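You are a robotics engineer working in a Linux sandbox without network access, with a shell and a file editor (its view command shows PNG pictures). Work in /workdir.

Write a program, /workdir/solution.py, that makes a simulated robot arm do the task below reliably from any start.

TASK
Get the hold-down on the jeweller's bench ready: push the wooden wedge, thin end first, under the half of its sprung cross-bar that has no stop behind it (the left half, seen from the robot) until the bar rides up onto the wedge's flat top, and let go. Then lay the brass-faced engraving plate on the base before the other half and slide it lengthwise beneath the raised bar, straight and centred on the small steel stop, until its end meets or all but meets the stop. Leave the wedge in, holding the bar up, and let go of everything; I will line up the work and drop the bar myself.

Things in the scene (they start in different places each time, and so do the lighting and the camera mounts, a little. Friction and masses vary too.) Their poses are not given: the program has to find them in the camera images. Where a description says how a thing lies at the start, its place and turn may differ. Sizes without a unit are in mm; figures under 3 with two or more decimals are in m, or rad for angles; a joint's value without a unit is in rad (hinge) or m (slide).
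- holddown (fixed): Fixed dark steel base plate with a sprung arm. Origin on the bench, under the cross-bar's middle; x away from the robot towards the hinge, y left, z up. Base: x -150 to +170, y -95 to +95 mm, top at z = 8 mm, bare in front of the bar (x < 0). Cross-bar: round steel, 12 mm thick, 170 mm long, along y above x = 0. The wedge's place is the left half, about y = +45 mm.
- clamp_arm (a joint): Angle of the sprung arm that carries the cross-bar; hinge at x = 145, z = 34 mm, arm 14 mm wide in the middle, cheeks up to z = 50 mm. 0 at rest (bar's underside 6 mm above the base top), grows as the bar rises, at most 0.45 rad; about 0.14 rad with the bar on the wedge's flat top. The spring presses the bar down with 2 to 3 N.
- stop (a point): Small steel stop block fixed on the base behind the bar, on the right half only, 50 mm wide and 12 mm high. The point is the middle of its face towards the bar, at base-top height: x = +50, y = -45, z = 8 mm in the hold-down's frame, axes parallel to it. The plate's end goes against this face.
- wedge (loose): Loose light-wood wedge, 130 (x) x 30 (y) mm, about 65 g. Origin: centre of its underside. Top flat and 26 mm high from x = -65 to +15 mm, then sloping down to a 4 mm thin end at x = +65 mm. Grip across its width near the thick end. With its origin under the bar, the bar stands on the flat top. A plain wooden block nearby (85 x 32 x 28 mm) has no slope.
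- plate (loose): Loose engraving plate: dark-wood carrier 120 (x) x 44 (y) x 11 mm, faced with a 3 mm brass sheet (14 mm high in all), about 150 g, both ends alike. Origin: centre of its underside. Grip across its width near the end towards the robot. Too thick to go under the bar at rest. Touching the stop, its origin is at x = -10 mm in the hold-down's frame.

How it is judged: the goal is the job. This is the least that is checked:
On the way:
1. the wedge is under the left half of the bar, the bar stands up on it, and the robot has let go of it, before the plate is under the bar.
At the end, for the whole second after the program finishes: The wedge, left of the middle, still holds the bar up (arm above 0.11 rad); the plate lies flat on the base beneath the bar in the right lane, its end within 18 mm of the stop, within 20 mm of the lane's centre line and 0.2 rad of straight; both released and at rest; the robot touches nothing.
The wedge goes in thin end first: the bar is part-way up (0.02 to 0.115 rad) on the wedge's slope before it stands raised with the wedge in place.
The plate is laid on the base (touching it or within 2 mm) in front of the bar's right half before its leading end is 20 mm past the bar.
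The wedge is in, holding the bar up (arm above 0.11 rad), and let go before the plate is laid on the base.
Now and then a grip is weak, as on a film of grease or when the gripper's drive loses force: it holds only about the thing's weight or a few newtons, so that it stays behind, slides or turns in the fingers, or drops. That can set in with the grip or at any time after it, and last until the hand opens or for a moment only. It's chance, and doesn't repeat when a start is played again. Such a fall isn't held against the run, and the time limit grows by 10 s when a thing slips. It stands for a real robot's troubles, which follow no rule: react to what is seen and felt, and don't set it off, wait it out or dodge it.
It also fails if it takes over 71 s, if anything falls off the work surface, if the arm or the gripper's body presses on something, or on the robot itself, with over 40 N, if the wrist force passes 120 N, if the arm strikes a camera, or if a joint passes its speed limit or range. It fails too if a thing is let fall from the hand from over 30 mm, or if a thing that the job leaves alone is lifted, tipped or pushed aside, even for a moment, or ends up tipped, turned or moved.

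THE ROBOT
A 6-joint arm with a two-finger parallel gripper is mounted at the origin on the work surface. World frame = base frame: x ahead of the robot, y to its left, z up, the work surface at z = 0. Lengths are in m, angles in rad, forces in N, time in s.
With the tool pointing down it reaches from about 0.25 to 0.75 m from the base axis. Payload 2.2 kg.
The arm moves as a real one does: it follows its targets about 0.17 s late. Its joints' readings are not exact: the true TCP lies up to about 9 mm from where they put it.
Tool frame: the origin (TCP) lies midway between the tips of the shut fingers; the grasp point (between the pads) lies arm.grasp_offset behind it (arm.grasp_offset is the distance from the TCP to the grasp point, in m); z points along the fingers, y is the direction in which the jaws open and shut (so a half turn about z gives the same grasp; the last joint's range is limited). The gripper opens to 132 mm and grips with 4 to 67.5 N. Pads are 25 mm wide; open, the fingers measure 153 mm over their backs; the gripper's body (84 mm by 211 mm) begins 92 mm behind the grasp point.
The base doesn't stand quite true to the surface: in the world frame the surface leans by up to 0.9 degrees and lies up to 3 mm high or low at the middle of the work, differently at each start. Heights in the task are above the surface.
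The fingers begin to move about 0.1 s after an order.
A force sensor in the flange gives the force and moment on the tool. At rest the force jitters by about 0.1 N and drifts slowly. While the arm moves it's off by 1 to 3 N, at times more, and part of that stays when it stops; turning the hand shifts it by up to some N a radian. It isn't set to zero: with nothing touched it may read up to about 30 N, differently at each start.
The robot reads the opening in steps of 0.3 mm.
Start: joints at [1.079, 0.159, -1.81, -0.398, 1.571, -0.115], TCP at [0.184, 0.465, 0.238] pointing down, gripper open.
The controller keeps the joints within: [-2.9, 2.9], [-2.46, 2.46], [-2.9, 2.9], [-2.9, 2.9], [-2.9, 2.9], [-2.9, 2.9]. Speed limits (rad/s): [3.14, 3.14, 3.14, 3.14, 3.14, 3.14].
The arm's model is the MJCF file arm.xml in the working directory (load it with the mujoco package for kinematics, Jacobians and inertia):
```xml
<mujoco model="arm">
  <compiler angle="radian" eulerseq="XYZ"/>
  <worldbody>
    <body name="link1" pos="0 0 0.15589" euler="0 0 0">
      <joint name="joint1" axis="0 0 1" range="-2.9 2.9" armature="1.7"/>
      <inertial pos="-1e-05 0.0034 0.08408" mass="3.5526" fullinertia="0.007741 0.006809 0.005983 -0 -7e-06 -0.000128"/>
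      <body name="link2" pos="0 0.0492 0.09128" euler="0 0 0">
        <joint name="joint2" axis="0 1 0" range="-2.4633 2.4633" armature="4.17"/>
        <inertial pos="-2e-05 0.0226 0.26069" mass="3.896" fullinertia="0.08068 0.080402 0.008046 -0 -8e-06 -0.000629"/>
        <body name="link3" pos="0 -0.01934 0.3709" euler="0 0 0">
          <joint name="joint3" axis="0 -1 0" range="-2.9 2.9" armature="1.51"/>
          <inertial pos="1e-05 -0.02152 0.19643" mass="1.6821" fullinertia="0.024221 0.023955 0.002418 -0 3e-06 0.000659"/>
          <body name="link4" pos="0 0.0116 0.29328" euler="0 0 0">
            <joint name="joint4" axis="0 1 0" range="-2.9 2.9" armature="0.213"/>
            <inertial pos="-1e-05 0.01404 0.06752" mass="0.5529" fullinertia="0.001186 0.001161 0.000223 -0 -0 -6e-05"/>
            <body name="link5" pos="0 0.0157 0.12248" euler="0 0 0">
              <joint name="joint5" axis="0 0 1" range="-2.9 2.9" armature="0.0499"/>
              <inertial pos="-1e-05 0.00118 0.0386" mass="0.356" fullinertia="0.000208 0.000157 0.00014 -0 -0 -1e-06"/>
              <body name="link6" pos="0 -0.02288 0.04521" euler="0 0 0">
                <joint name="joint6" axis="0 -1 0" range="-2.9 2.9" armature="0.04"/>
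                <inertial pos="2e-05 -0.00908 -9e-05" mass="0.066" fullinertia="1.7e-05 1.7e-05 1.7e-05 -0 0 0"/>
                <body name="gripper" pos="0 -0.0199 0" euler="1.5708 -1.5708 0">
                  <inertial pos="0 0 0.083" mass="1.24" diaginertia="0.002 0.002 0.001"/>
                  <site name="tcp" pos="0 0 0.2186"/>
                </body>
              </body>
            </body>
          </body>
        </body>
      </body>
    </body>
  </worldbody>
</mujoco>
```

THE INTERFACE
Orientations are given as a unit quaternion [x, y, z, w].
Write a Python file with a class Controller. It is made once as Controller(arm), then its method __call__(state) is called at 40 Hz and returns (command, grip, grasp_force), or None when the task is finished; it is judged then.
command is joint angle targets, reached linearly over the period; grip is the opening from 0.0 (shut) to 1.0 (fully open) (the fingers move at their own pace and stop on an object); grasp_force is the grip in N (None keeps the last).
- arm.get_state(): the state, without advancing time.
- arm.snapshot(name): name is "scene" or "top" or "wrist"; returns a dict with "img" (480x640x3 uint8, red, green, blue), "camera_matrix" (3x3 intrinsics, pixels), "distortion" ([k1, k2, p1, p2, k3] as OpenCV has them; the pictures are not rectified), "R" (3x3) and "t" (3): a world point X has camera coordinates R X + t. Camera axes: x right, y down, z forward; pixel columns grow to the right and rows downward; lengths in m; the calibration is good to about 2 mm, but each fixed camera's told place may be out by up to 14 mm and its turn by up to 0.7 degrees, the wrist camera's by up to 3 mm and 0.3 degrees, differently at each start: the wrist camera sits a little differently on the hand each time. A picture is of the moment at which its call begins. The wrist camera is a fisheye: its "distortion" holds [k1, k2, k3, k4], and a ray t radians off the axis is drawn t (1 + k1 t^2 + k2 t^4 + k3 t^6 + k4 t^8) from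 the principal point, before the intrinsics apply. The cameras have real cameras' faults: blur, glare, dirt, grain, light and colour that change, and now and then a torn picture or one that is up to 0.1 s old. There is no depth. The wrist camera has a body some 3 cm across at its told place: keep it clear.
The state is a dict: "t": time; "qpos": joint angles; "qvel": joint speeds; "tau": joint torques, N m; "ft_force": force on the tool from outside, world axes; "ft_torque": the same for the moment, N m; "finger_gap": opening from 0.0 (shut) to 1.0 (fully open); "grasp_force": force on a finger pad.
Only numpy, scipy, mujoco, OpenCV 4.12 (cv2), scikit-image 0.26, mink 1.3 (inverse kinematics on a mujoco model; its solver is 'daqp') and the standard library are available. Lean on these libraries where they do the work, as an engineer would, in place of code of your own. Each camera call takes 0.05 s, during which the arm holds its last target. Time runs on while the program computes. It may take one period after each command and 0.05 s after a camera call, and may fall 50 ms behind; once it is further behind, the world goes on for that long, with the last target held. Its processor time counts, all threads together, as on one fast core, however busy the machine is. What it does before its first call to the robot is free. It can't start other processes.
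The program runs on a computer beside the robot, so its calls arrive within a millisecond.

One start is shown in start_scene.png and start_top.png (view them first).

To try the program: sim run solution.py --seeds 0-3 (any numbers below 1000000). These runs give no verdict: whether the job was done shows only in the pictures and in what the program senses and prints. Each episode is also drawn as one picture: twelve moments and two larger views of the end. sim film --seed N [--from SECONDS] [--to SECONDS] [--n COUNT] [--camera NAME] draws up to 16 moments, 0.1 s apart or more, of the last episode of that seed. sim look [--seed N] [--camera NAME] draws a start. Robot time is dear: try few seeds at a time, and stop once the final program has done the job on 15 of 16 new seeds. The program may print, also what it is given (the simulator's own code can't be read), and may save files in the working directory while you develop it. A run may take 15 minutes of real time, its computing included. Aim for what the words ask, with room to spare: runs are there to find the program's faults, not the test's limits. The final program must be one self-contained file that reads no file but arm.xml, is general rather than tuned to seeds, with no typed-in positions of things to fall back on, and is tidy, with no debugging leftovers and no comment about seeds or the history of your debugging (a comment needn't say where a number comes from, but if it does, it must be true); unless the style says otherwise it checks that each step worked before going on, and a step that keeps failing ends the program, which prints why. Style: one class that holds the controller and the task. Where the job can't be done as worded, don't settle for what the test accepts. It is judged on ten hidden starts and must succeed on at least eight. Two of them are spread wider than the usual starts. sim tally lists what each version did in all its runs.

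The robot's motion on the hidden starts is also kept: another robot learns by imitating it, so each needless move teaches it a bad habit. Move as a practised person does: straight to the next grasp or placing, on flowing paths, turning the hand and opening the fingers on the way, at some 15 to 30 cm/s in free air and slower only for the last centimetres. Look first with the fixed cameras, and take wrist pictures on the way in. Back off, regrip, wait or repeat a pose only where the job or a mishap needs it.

```bash
cd /workdir; ls -la; cat arm.xml | head -5; sim --help; nproc
```

View /workdir/start_scene.png

View /workdir/start_top.png

```text
total 756
drwxr-xr-x  3 agent agent   4096 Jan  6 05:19 .
drwxr-xr-x 23 root  root    4096 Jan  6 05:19 ..
-rw-r--r--  1 agent agent   2059 Jan  1  1970 arm.xml
drwxr-xr-x  2 agent agent   4096 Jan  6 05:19 pics
-rw-r--r--  1 agent agent 414244 Jan  1  1970 start_scene.png
-rw-r--r--  1 agent agent 338956 Jan  1  1970 start_top.png
<mujoco model="arm">
  <compiler angle="radian" eulerseq="XYZ"/>
  <worldbody>
    <body name="link1" pos="0 0 0.15589" euler="0 0 0">
      <joint name="joint1" axis="0 0 1" range="-2.9 2.9" armature="1.7"/>
usage: sim [-h] {run,look,film,tally} ...

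positional arguments:
  {run,look,film,tally}

options:
  -h, --help            show this help message and exit
4
```

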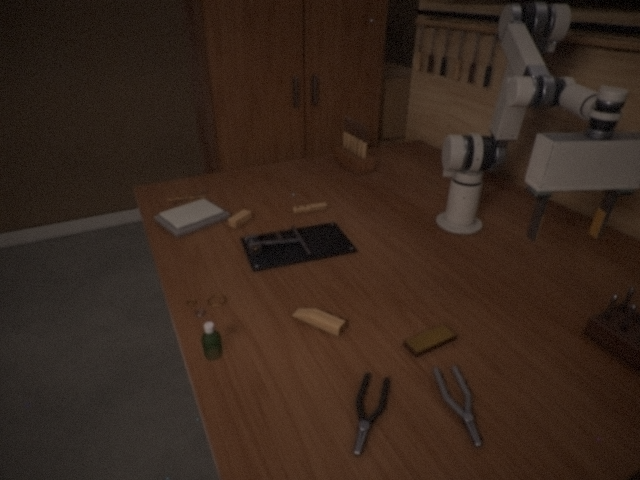

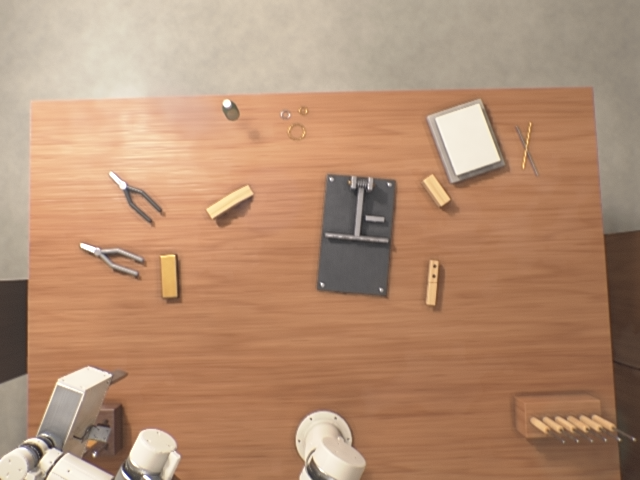

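```bash
cd /workdir; for c in run look film tally; do sim $c -h; done; ls pics; python -c "import sys;print(sys.version)"; pip list 2>/dev/null | head -60; sim look --seed 1 --camera top
```

```text
usage: sim run [-h] [--seeds SEEDS] [--film] program

positional arguments:
  program

options:
  -h, --help     show this help message and exit
  --seeds SEEDS
  --film
usage: sim look [-h] [--seed SEED] [--camera CAMERA]

options:
  -h, --help       show this help message and exit
  --seed SEED
  --camera CAMERA
usage: sim film [-h] [--seed SEED] [--from START] [--to STOP] [--n N]
                [--camera CAMERA]

options:
  -h, --help       show this help message and exit
  --seed SEED
  --from START
  --to STOP
  --n N
  --camera CAMERA
usage: sim tally [-h] [program]

positional arguments:
  program

options:
  -h, --help  show this help message and exit
3.13.15 (main, Aug  5 2026, 12:25:43) [GCC 15.3.0]
picture: /workdir/pics/look_1.png
```

```bash
cd /workdir; mkdir -p data dev; cat > dev/grab.py <<'E'
import pickle, time, numpy as np
class Controller:
    def __init__(s, arm):
        s.arm=arm
    def __call__(s, st):
        d={'st':st}
        for n in ['top','scene','wrist']:
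            d[n]=s.arm.snapshot(n)
        d['top2']=s.arm.snapshot('top')
        name='/workdir/data/g_%d.pkl'%time.time_ns()
        pickle.dump(d,open(name,'wb'))
        print(name, s.arm.grasp_offset, [a for a in dir(s.arm) if a[0]!='_'])
        return None
E
time sim run dev/grab.py --seeds 0-11; ls data pics
```

```text
seed 0: ran (1.5 s)
  peaks (forces smoothed over 0.04 s; joint_speed as a share of its limit): {'wrist_N': 0.18, 'joint_speed': 0.0}
  printed:
    /workdir/data/g_1799212878731237480.pkl 0.0115 ['MotionError', 'get_state', 'grasp_offset', 'snapshot']
seed 1: ran (1.5 s)
  peaks (forces smoothed over 0.04 s; joint_speed as a share of its limit): {'wrist_N': 0.17, 'joint_speed': 0.0}
  printed:
    /workdir/data/g_1799212877404865840.pkl 0.0115 ['MotionError', 'get_state', 'grasp_offset', 'snapshot']
seed 2: ran (1.5 s)
  peaks (forces smoothed over 0.04 s; joint_speed as a share of its limit): {'wrist_N': 0.17, 'joint_speed': 0.0}
  printed:
    /workdir/data/g_1799212878875615063.pkl 0.0115 ['MotionError', 'get_state', 'grasp_offset', 'snapshot']
seed 3: ran (1.5 s)
  peaks (forces smoothed over 0.04 s; joint_speed as a share of its limit): {'wrist_N': 0.03, 'joint_speed': 0.0}
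  printed:
    /workdir/data/g_1799212878732128460.pkl 0.0115 ['MotionError', 'get_state', 'grasp_offset', 'snapshot']
seed 4: ran (1.5 s)
  peaks (forces smoothed over 0.04 s; joint_speed as a share of its limit): {'wrist_N': 0.18, 'joint_speed': 0.0}
  printed:
    /workdir/data/g_1799212881883155686.pkl 0.0115 ['MotionError', 'get_state', 'grasp_offset', 'snapshot']
seed 5: ran (1.5 s)
  peaks (forces smoothed over 0.04 s; joint_speed as a share of its limit): {'wrist_N': 0.18, 'joint_speed': 0.0}
  printed:
    /workdir/data/g_1799212883353458468.pkl 0.0115 ['MotionError', 'get_state', 'grasp_offset', 'snapshot']
seed 6: ran (1.5 s)
  peaks (forces smoothed over 0.04 s; joint_speed as a share of its limit): {'wrist_N': 0.18, 'joint_speed': 0.0}
  printed:
    /workdir/data/g_1799212882992583350.pkl 0.0115 ['MotionError', 'get_state', 'grasp_offset', 'snapshot']
seed 7: ran (1.5 s)
  peaks (forces smoothed over 0.04 s; joint_speed as a share of its limit): {'wrist_N': 0.02, 'joint_speed': 0.0}
  printed:
    /workdir/data/g_1799212883474296000.pkl 0.0115 ['MotionError', 'get_state', 'grasp_offset', 'snapshot']
seed 8: ran (1.5 s)
  peaks (forces smoothed over 0.04 s; joint_speed as a share of its limit): {'wrist_N': 0.03, 'joint_speed': 0.0}
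  printed:
    /workdir/data/g_1799212885842731606.pkl 0.0115 ['MotionError', 'get_state', 'grasp_offset', 'snapshot']
seed 9: ran (1.5 s)
  peaks (forces smoothed over 0.04 s; joint_speed as a share of its limit): {'wrist_N': 0.18, 'joint_speed': 0.0}
  printed:
    /workdir/data/g_1799212886971435111.pkl 0.0115 ['MotionError', 'get_state', 'grasp_offset', 'snapshot']
seed 10: ran (1.5 s)
  peaks (forces smoothed over 0.04 s; joint_speed as a share of its limit): {'wrist_N': 0.17, 'joint_speed': 0.0}
  printed:
    /workdir/data/g_1799212887618306977.pkl 0.0115 ['MotionError', 'get_state', 'grasp_offset', 'snapshot']
seed 11: ran (1.5 s)
  peaks (forces smoothed over 0.04 s; joint_speed as a share of its limit): {'wrist_N': 0.18, 'joint_speed': 0.0}
  printed:
    /workdir/data/g_1799212887533801133.pkl 0.0115 ['MotionError', 'get_state', 'grasp_offset', 'snapshot']
12 run
data:
g_1799212877404865840.pkl
g_1799212878731237480.pkl
g_1799212878732128460.pkl
g_1799212878875615063.pkl
g_1799212881883155686.pkl
g_1799212882992583350.pkl
g_1799212883353458468.pkl
g_1799212883474296000.pkl
g_1799212885842731606.pkl
g_1799212886971435111.pkl
g_1799212887533801133.pkl
g_1799212887618306977.pkl

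pics:
look_1.png

real	0m13.982s
user	0m0.015s
sys	0m0.015s
```

```bash
cd /workdir; cat > dev/mont.py <<'E'
import pickle,glob,cv2,numpy as np
np.set_printoptions(precision=4,suppress=True)
D=[pickle.load(open(f,'rb')) for f in sorted(glob.glob('data/g_*'))]
for n in ['top','scene','wrist']:
    for d in D[:2]:
        c=d[n];print(n,c.keys(),c['camera_matrix'],c['distortion'],c['R'],-c['R'].T@c['t'])
    ims=[d[n]['img'][...,::-1] for d in D]
    cv2.imwrite(f'pics/m_{n}.png',np.vstack([np.hstack(ims[i:i+3]) for i in range(0,12,3)]))
print(D[0]['st'])
E
python dev/mont.py
```

View /workdir/pics/m_top.png

View /workdir/pics/m_scene.png

View /workdir/pics/m_wrist.png

```text
top dict_keys(['img', 'camera_matrix', 'distortion', 'R', 't']) [[435.06   0.   317.55]
 [  0.   434.46 239.66]
 [  0.     0.     1.  ]] [-0.0553  0.0612 -0.0003  0.0012 -0.0208] [[-0.0199 -0.9998 -0.0066]
 [-0.9971  0.0204 -0.0734]
 [ 0.0735  0.0051 -0.9973]] [0.4367 0.02   1.2087]
top dict_keys(['img', 'camera_matrix', 'distortion', 'R', 't']) [[435.06   0.   317.55]
 [  0.   434.46 239.66]
 [  0.     0.     1.  ]] [-0.0553  0.0612 -0.0003  0.0012 -0.0208] [[-0.013  -0.9999 -0.0068]
 [-0.9971  0.0135 -0.0751]
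 [ 0.0752  0.0058 -0.9972]] [ 0.4494 -0.0045  1.1956]
scene dict_keys(['img', 'camera_matrix', 'distortion', 'R', 't']) [[429.8   0.  320.5]
 [  0.  429.6 239.9]
 [  0.    0.    1. ]] [-0.028   0.0185  0.      0.      0.    ] [[-0.8879  0.4598  0.0172]
 [ 0.2352  0.4858 -0.8418]
 [-0.3954 -0.7434 -0.5394]] [0.9846 0.8918 0.6584]
scene dict_keys(['img', 'camera_matrix', 'distortion', 'R', 't']) [[429.8   0.  320.5]
 [  0.  429.6 239.9]
 [  0.    0.    1. ]] [-0.028   0.0185  0.      0.      0.    ] [[-0.8929  0.45    0.0179]
 [ 0.2385  0.5062 -0.8288]
 [-0.382  -0.7357 -0.5593]] [0.9703 0.9043 0.721 ]
wrist dict_keys(['img', 'camera_matrix', 'distortion', 'R', 't']) [[419.3   0.  319.5]
 [  0.  419.  239.5]
 [  0.    0.    1. ]] [-0.012  0.     0.     0.   ] [[ 0.9293 -0.3693 -0.0019]
 [-0.3586 -0.9039  0.2333]
 [-0.0879 -0.2161 -0.9724]] [0.2158 0.5311 0.437 ]
wrist dict_keys(['img', 'camera_matrix', 'distortion', 'R', 't']) [[419.3   0.  319.5]
 [  0.  419.  239.5]
 [  0.    0.    1. ]] [-0.012  0.     0.     0.   ] [[ 0.9293 -0.3693 -0.0019]
 [-0.3587 -0.9038  0.2333]
 [-0.0879 -0.2161 -0.9724]] [0.2158 0.5311 0.437 ]
{'t': 0.0, 'qpos': array([ 1.0794,  0.1595, -1.8106, -0.3971,  1.5708, -0.1146]), 'qvel': array([-0.0006,  0.0006, -0.0022, -0.0013,  0.0034,  0.0027]), 'tau': array([ -0.1957, -22.737 ,  16.4096,  -2.9802,  -0.0115,   0.0033]), 'ft_force': array([ 1.305 , -8.7968, -3.9284]), 'ft_torque': array([-0.0904,  0.0387, -0.1041]), 'grasp_force': 0.0, 'finger_gap': 0.999546690843155}
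```

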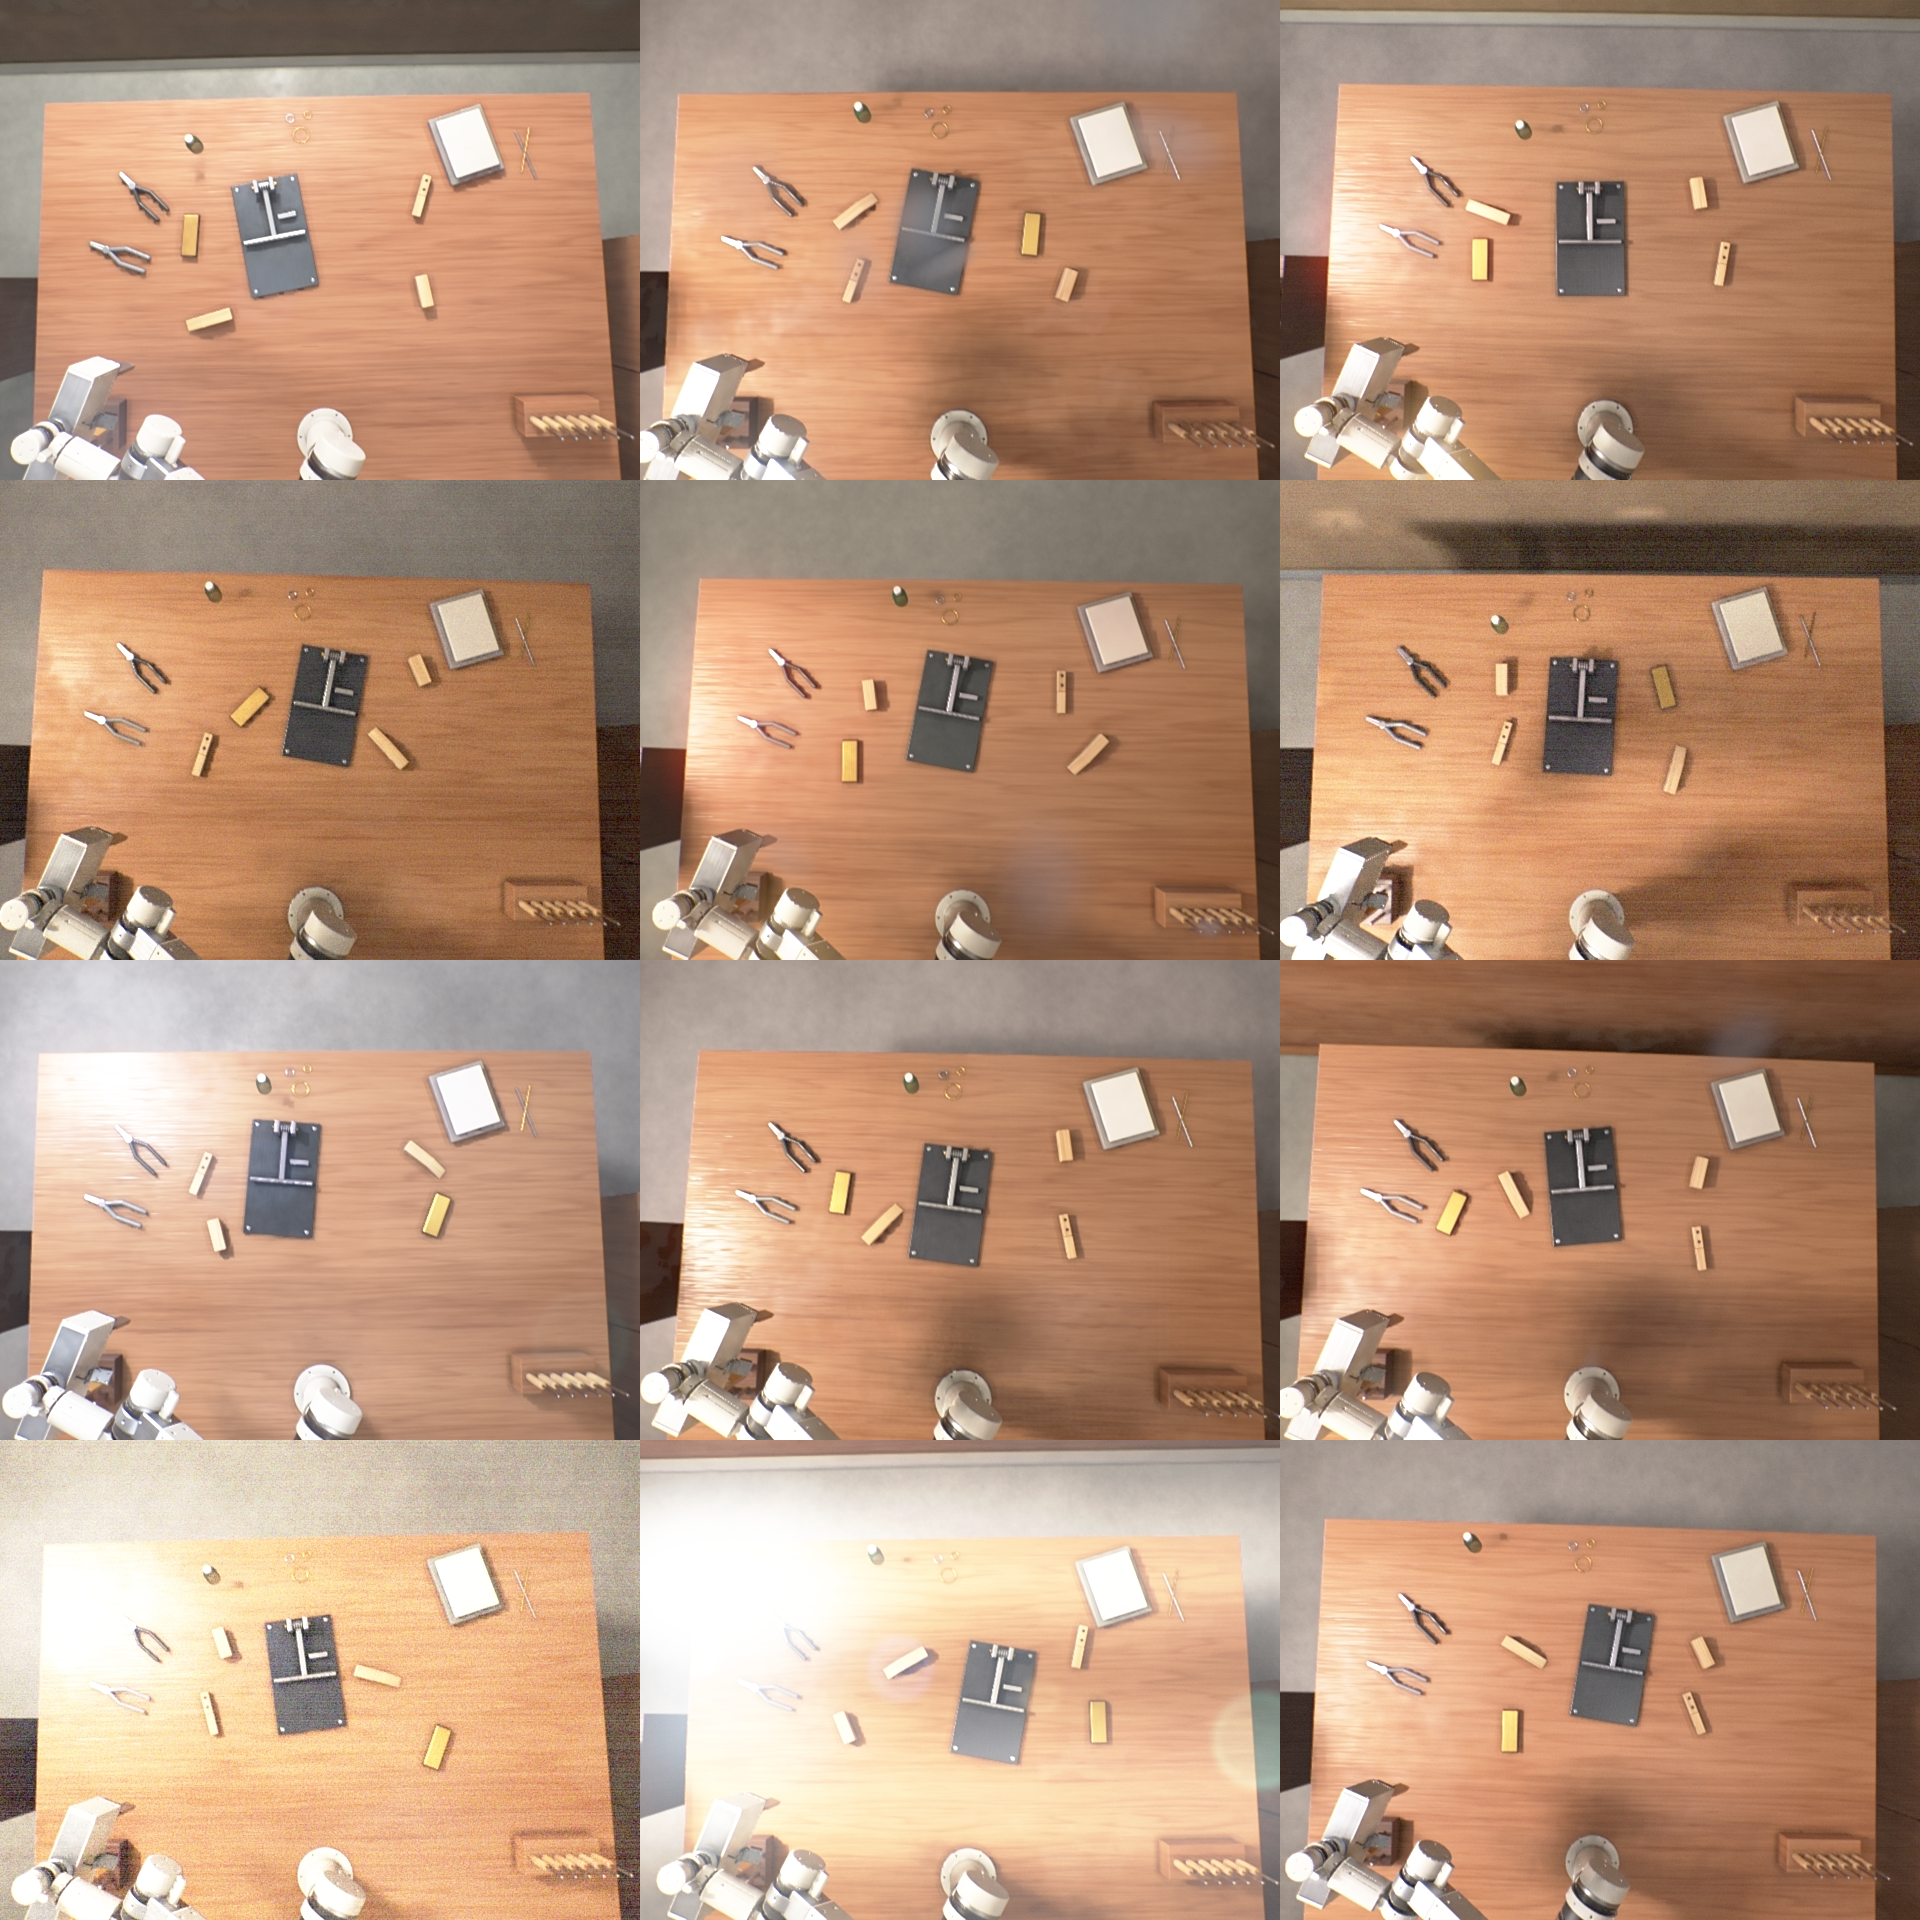

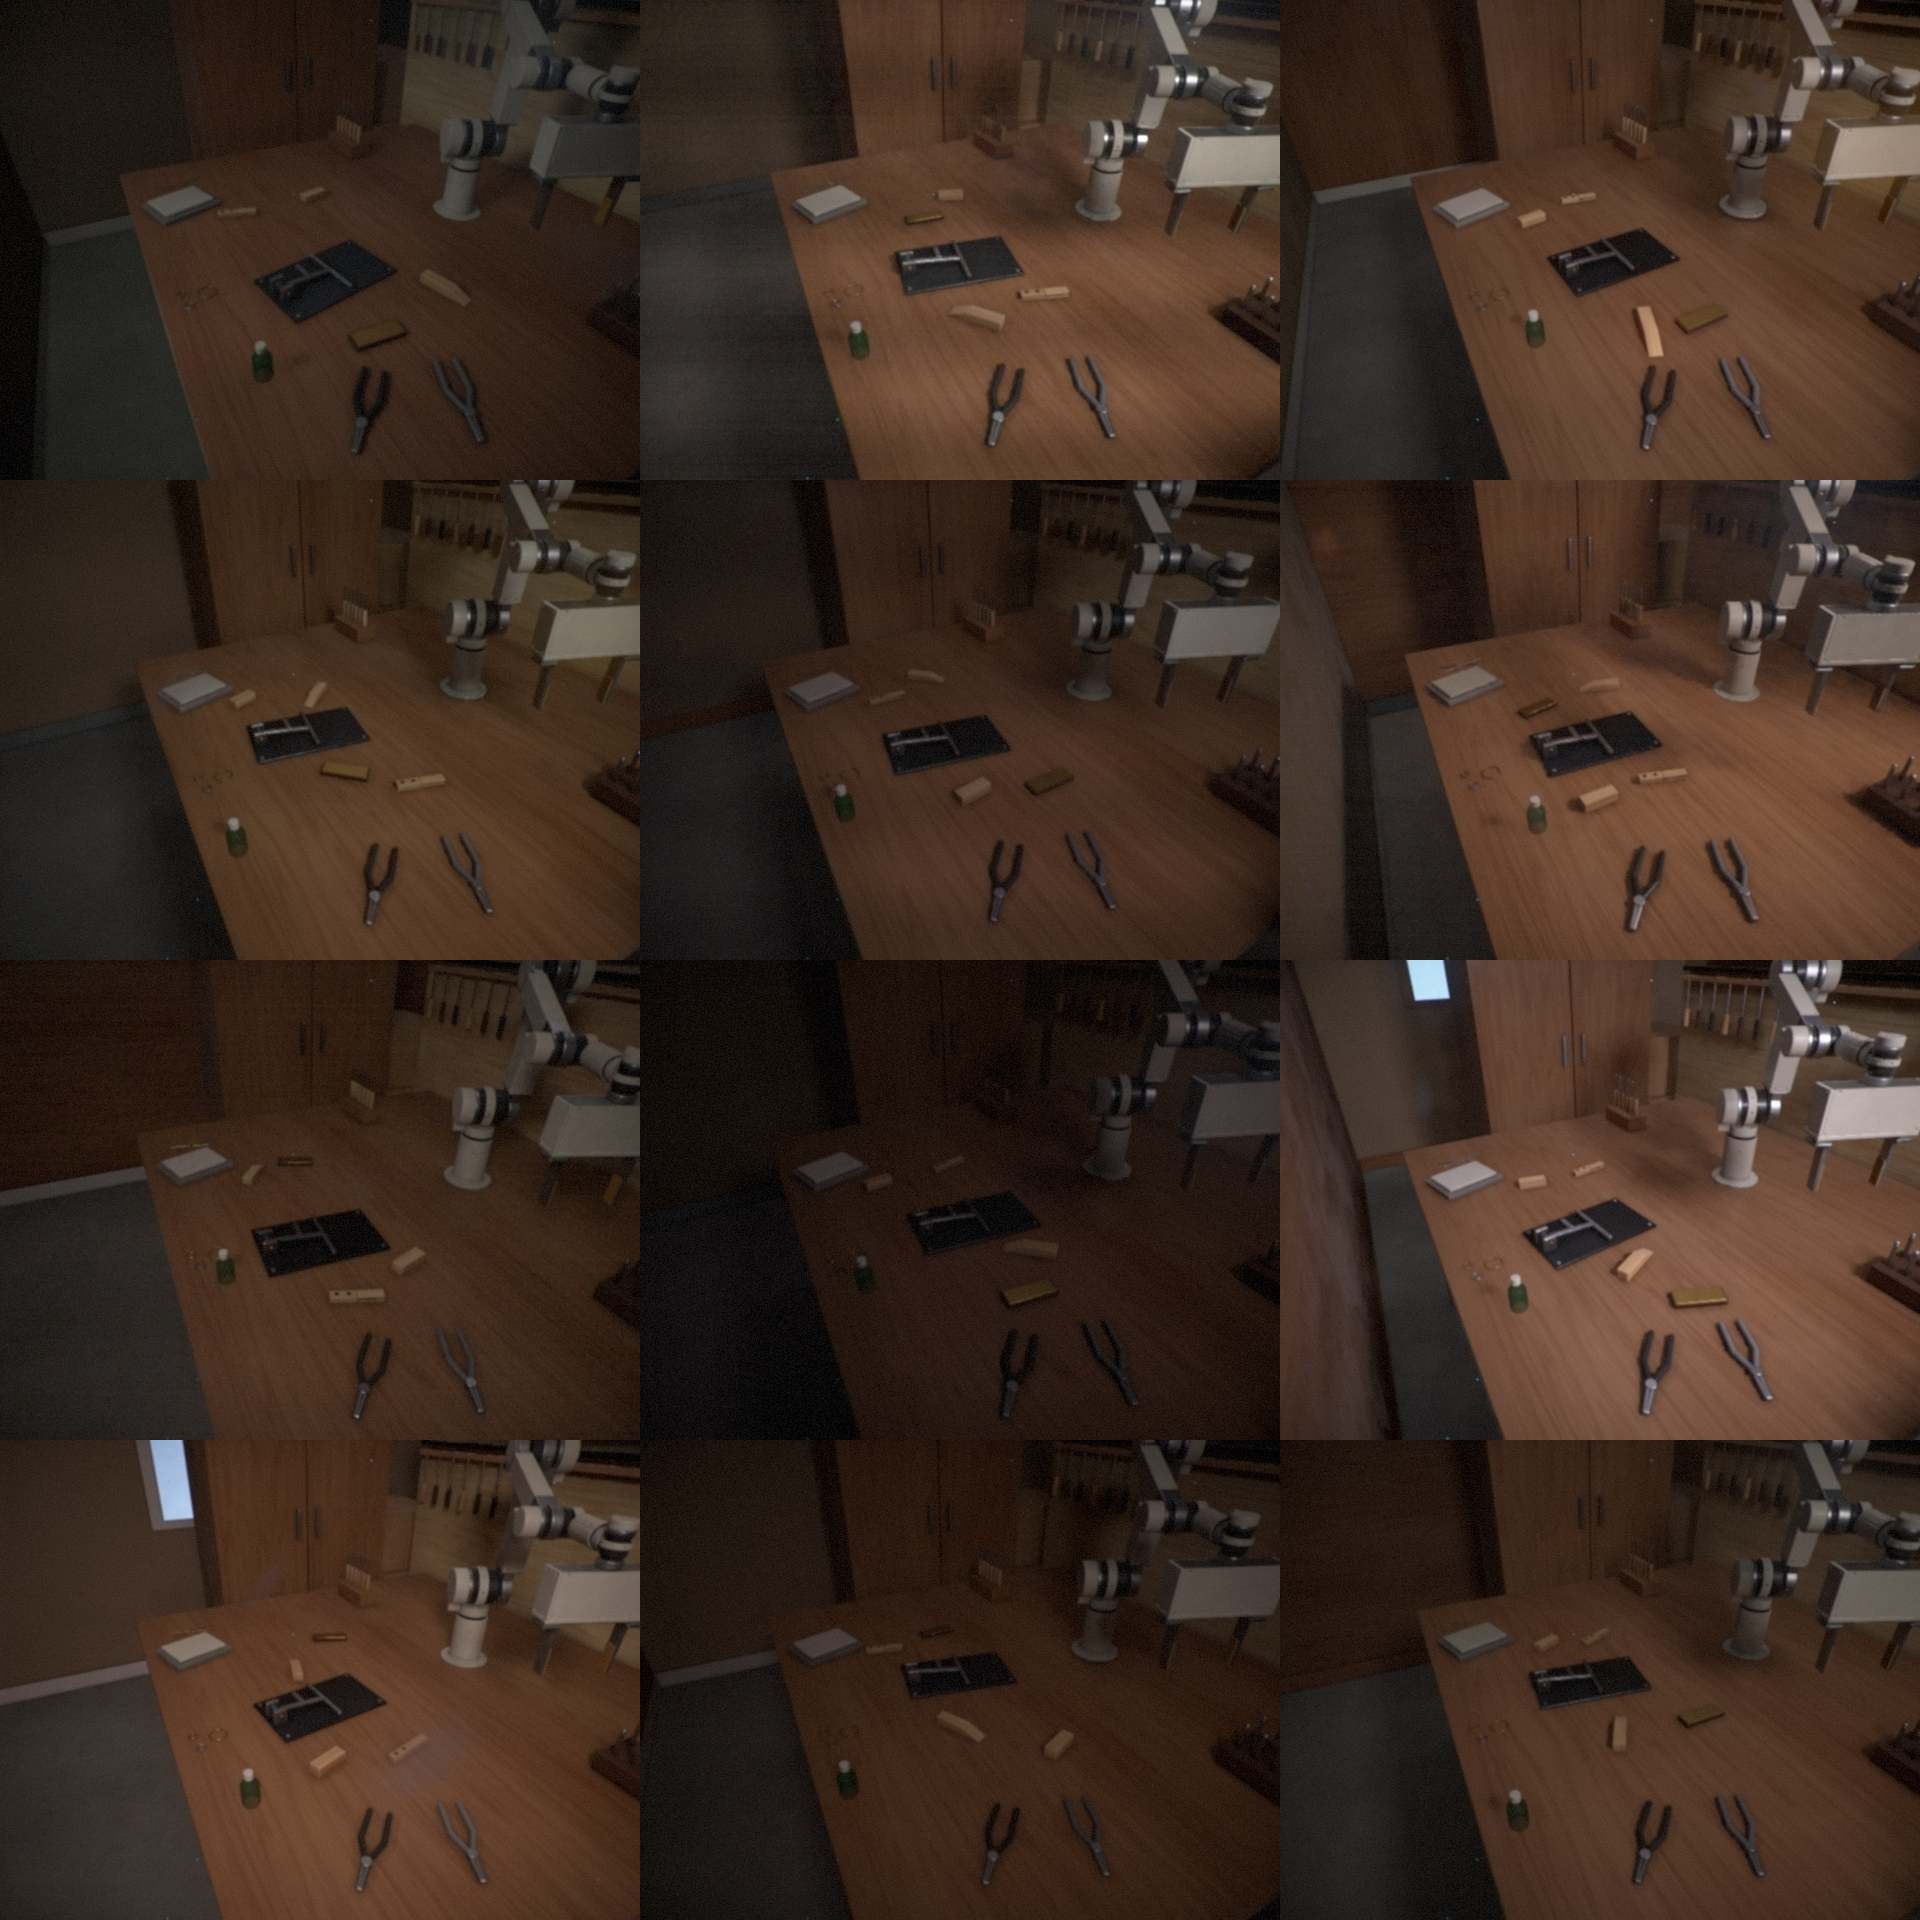

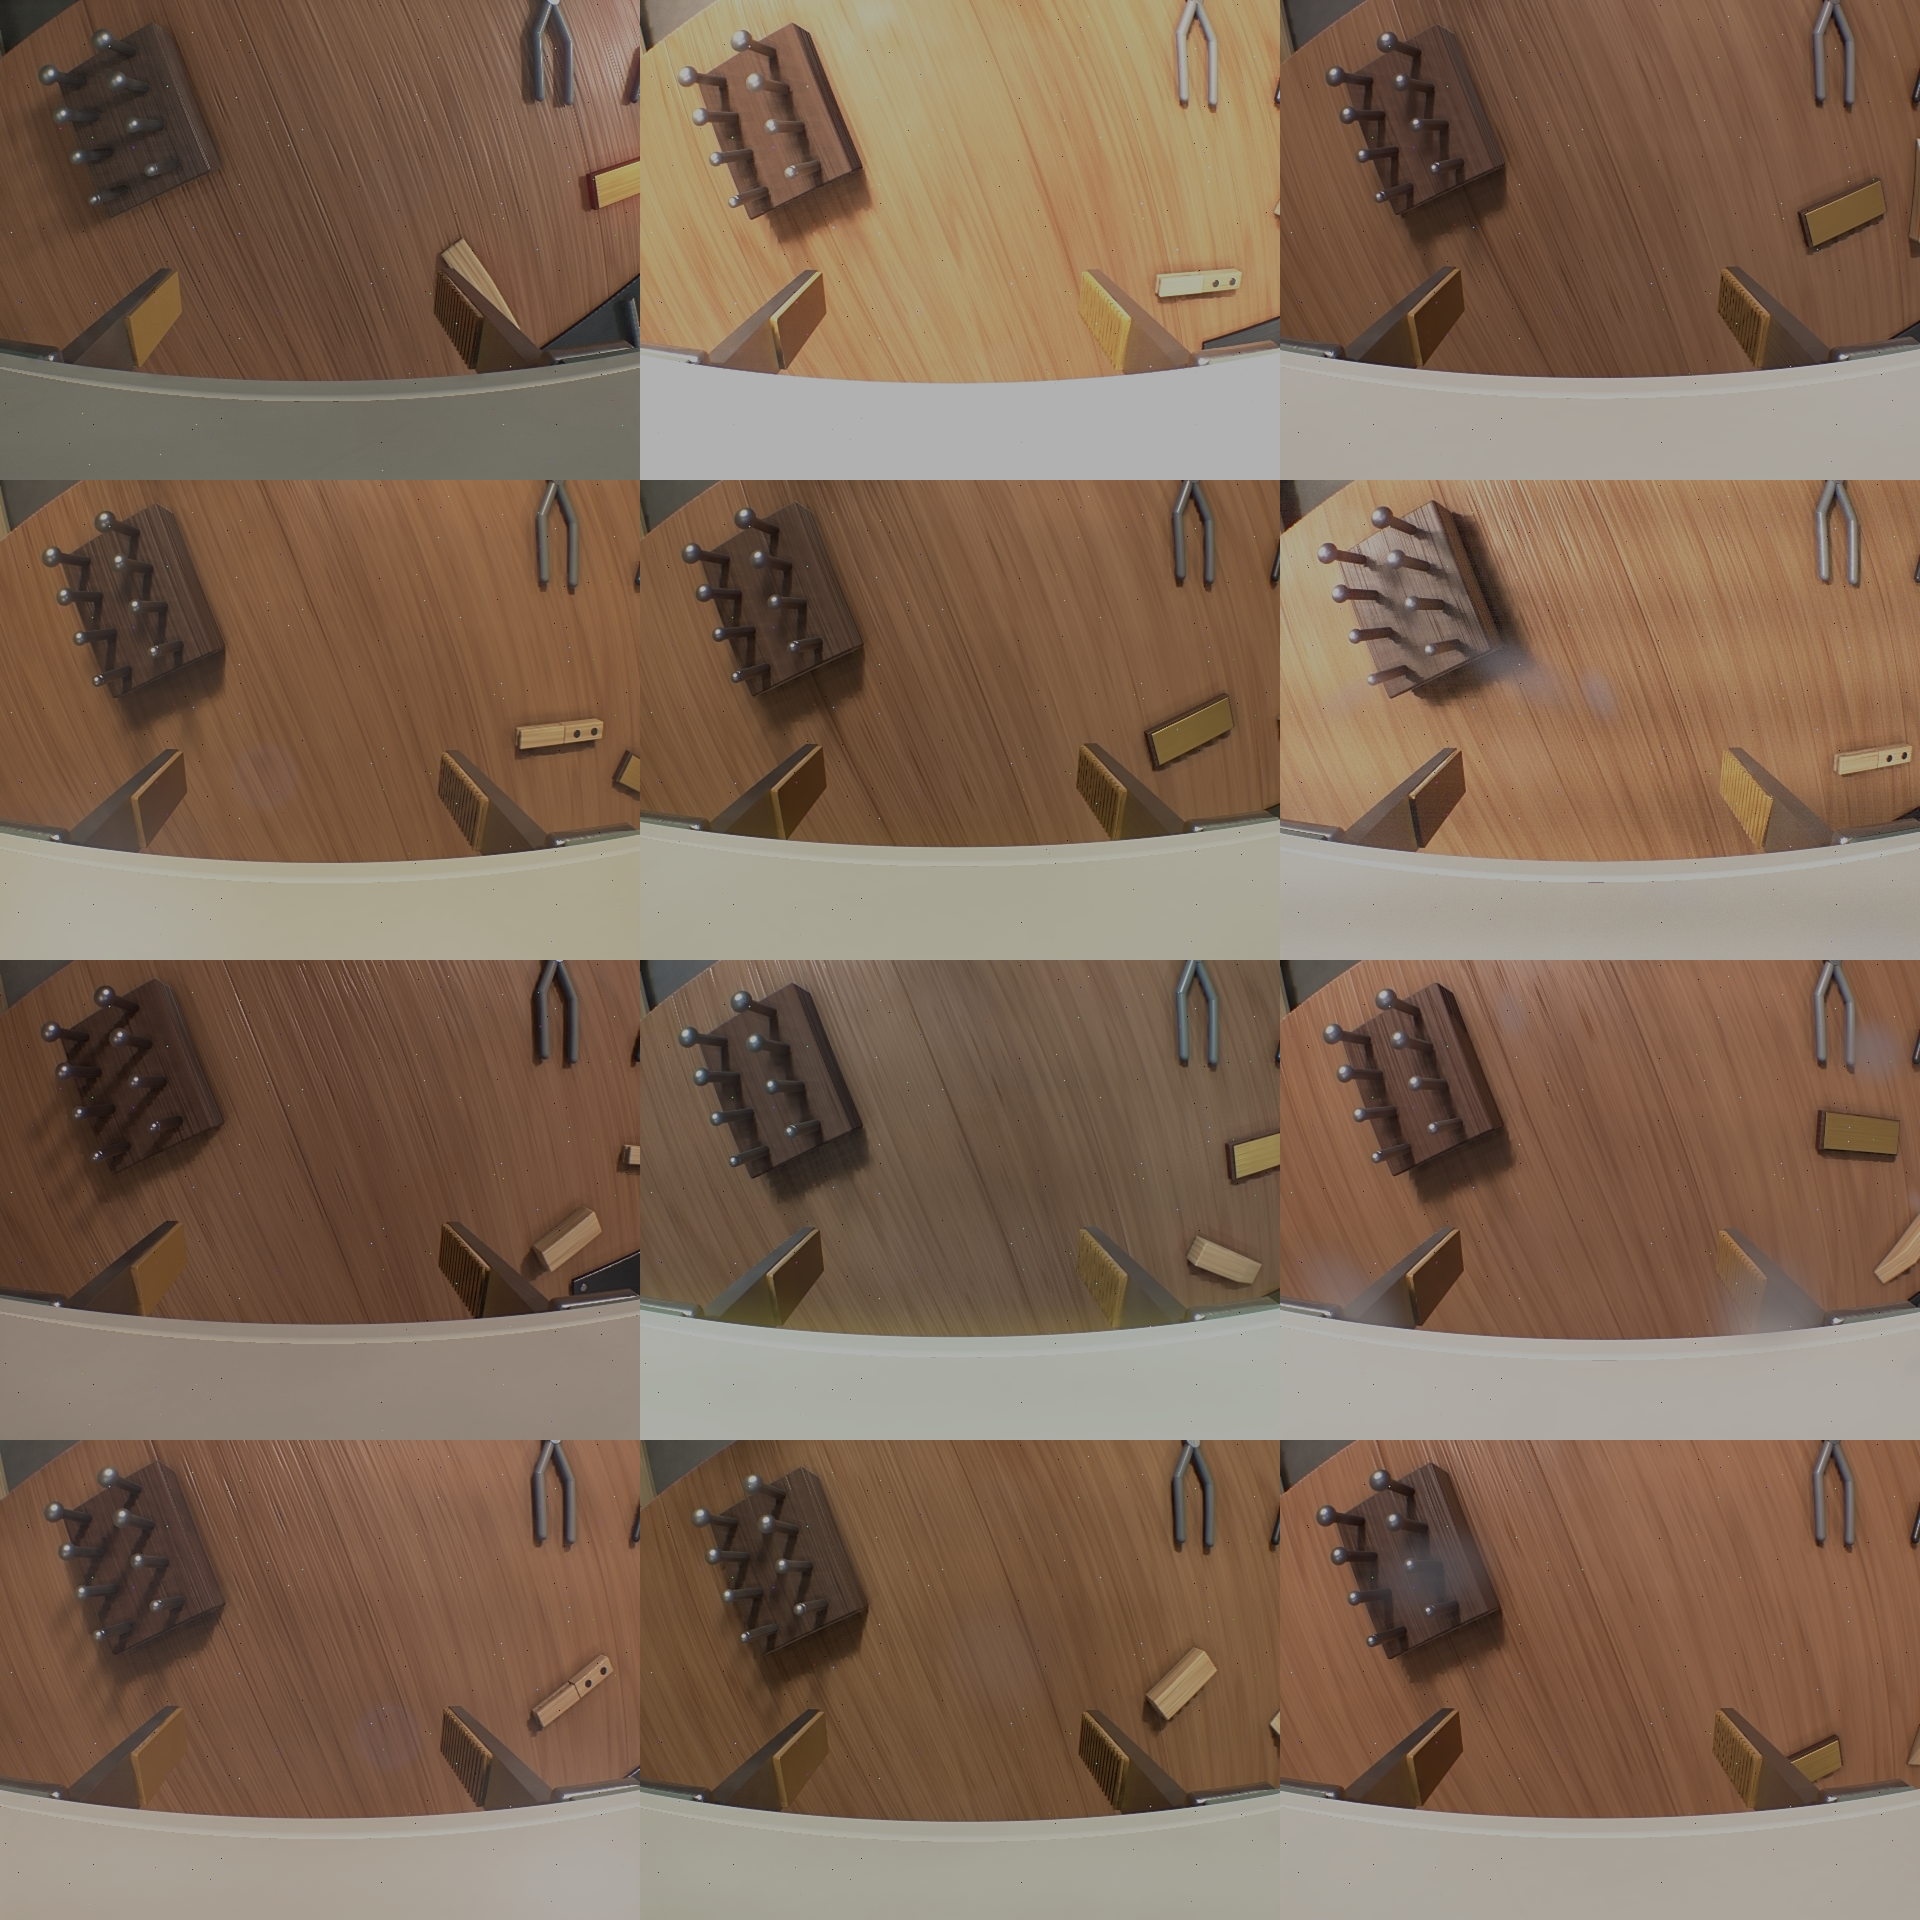

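```bash
cd /workdir; cat > dev/rect.py <<'E'
import pickle,glob,cv2,numpy as np
D=[pickle.load(open(f,'rb')) for f in sorted(glob.glob('data/g_*'))]
def rect(c,z=0.015,r=0.002):
    xs=np.arange(0.85,0.15,-r);ys=np.arange(0.6,-0.6,-r)
    X,Y=np.meshgrid(xs,ys,indexing='ij')
    P=np.stack([X,Y,X*0+z],-1).reshape(-1,3)
    uv=cv2.projectPoints(P,cv2.Rodrigues(c['R'])[0],c['t'],c['camera_matrix'],np.array(c['distortion']))[0].reshape(*X.shape,2).astype('f4')
    return cv2.remap(c['img'],uv,None,cv2.INTER_CUBIC)
rows=[]
for i in [1,5,6,9,10]:
    a=rect(D[i]['top']); f=cv2.GaussianBlur(a.astype('f4'),(0,0),1)+5
    g=np.log(f[...,1]/f[...,0]); g=np.clip((g-np.median(g))*400+100,0,255).astype('u1')
    s=rect(D[i]['scene']).astype('f4'); s=np.clip(s*130/np.median(s[...,0]),0,255).astype('u1')
    rows.append(np.hstack([a[...,::-1],cv2.cvtColor(g,8),s[...,::-1]]))
    print(D[i]['top']['img'].mean(),D[i]['top2']['img'].mean(),(D[i]['top']['img'].astype(float)-D[i]['top2']['img']).std())
cv2.imwrite('pics/r.png',np.vstack(rows))
E
python dev/rect.py
```

View /workdir/pics/r.png

```text
143.82300130208333 143.82351888020833 1.2232833924134467
131.65690972222222 133.0962109375 7.959944243455612
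173.59549913194445 173.96617513020834 1.1350164235558995
195.5958984375 195.64006293402778 9.96742385034991
206.14983940972223 209.38781684027776 8.390771115912381
```

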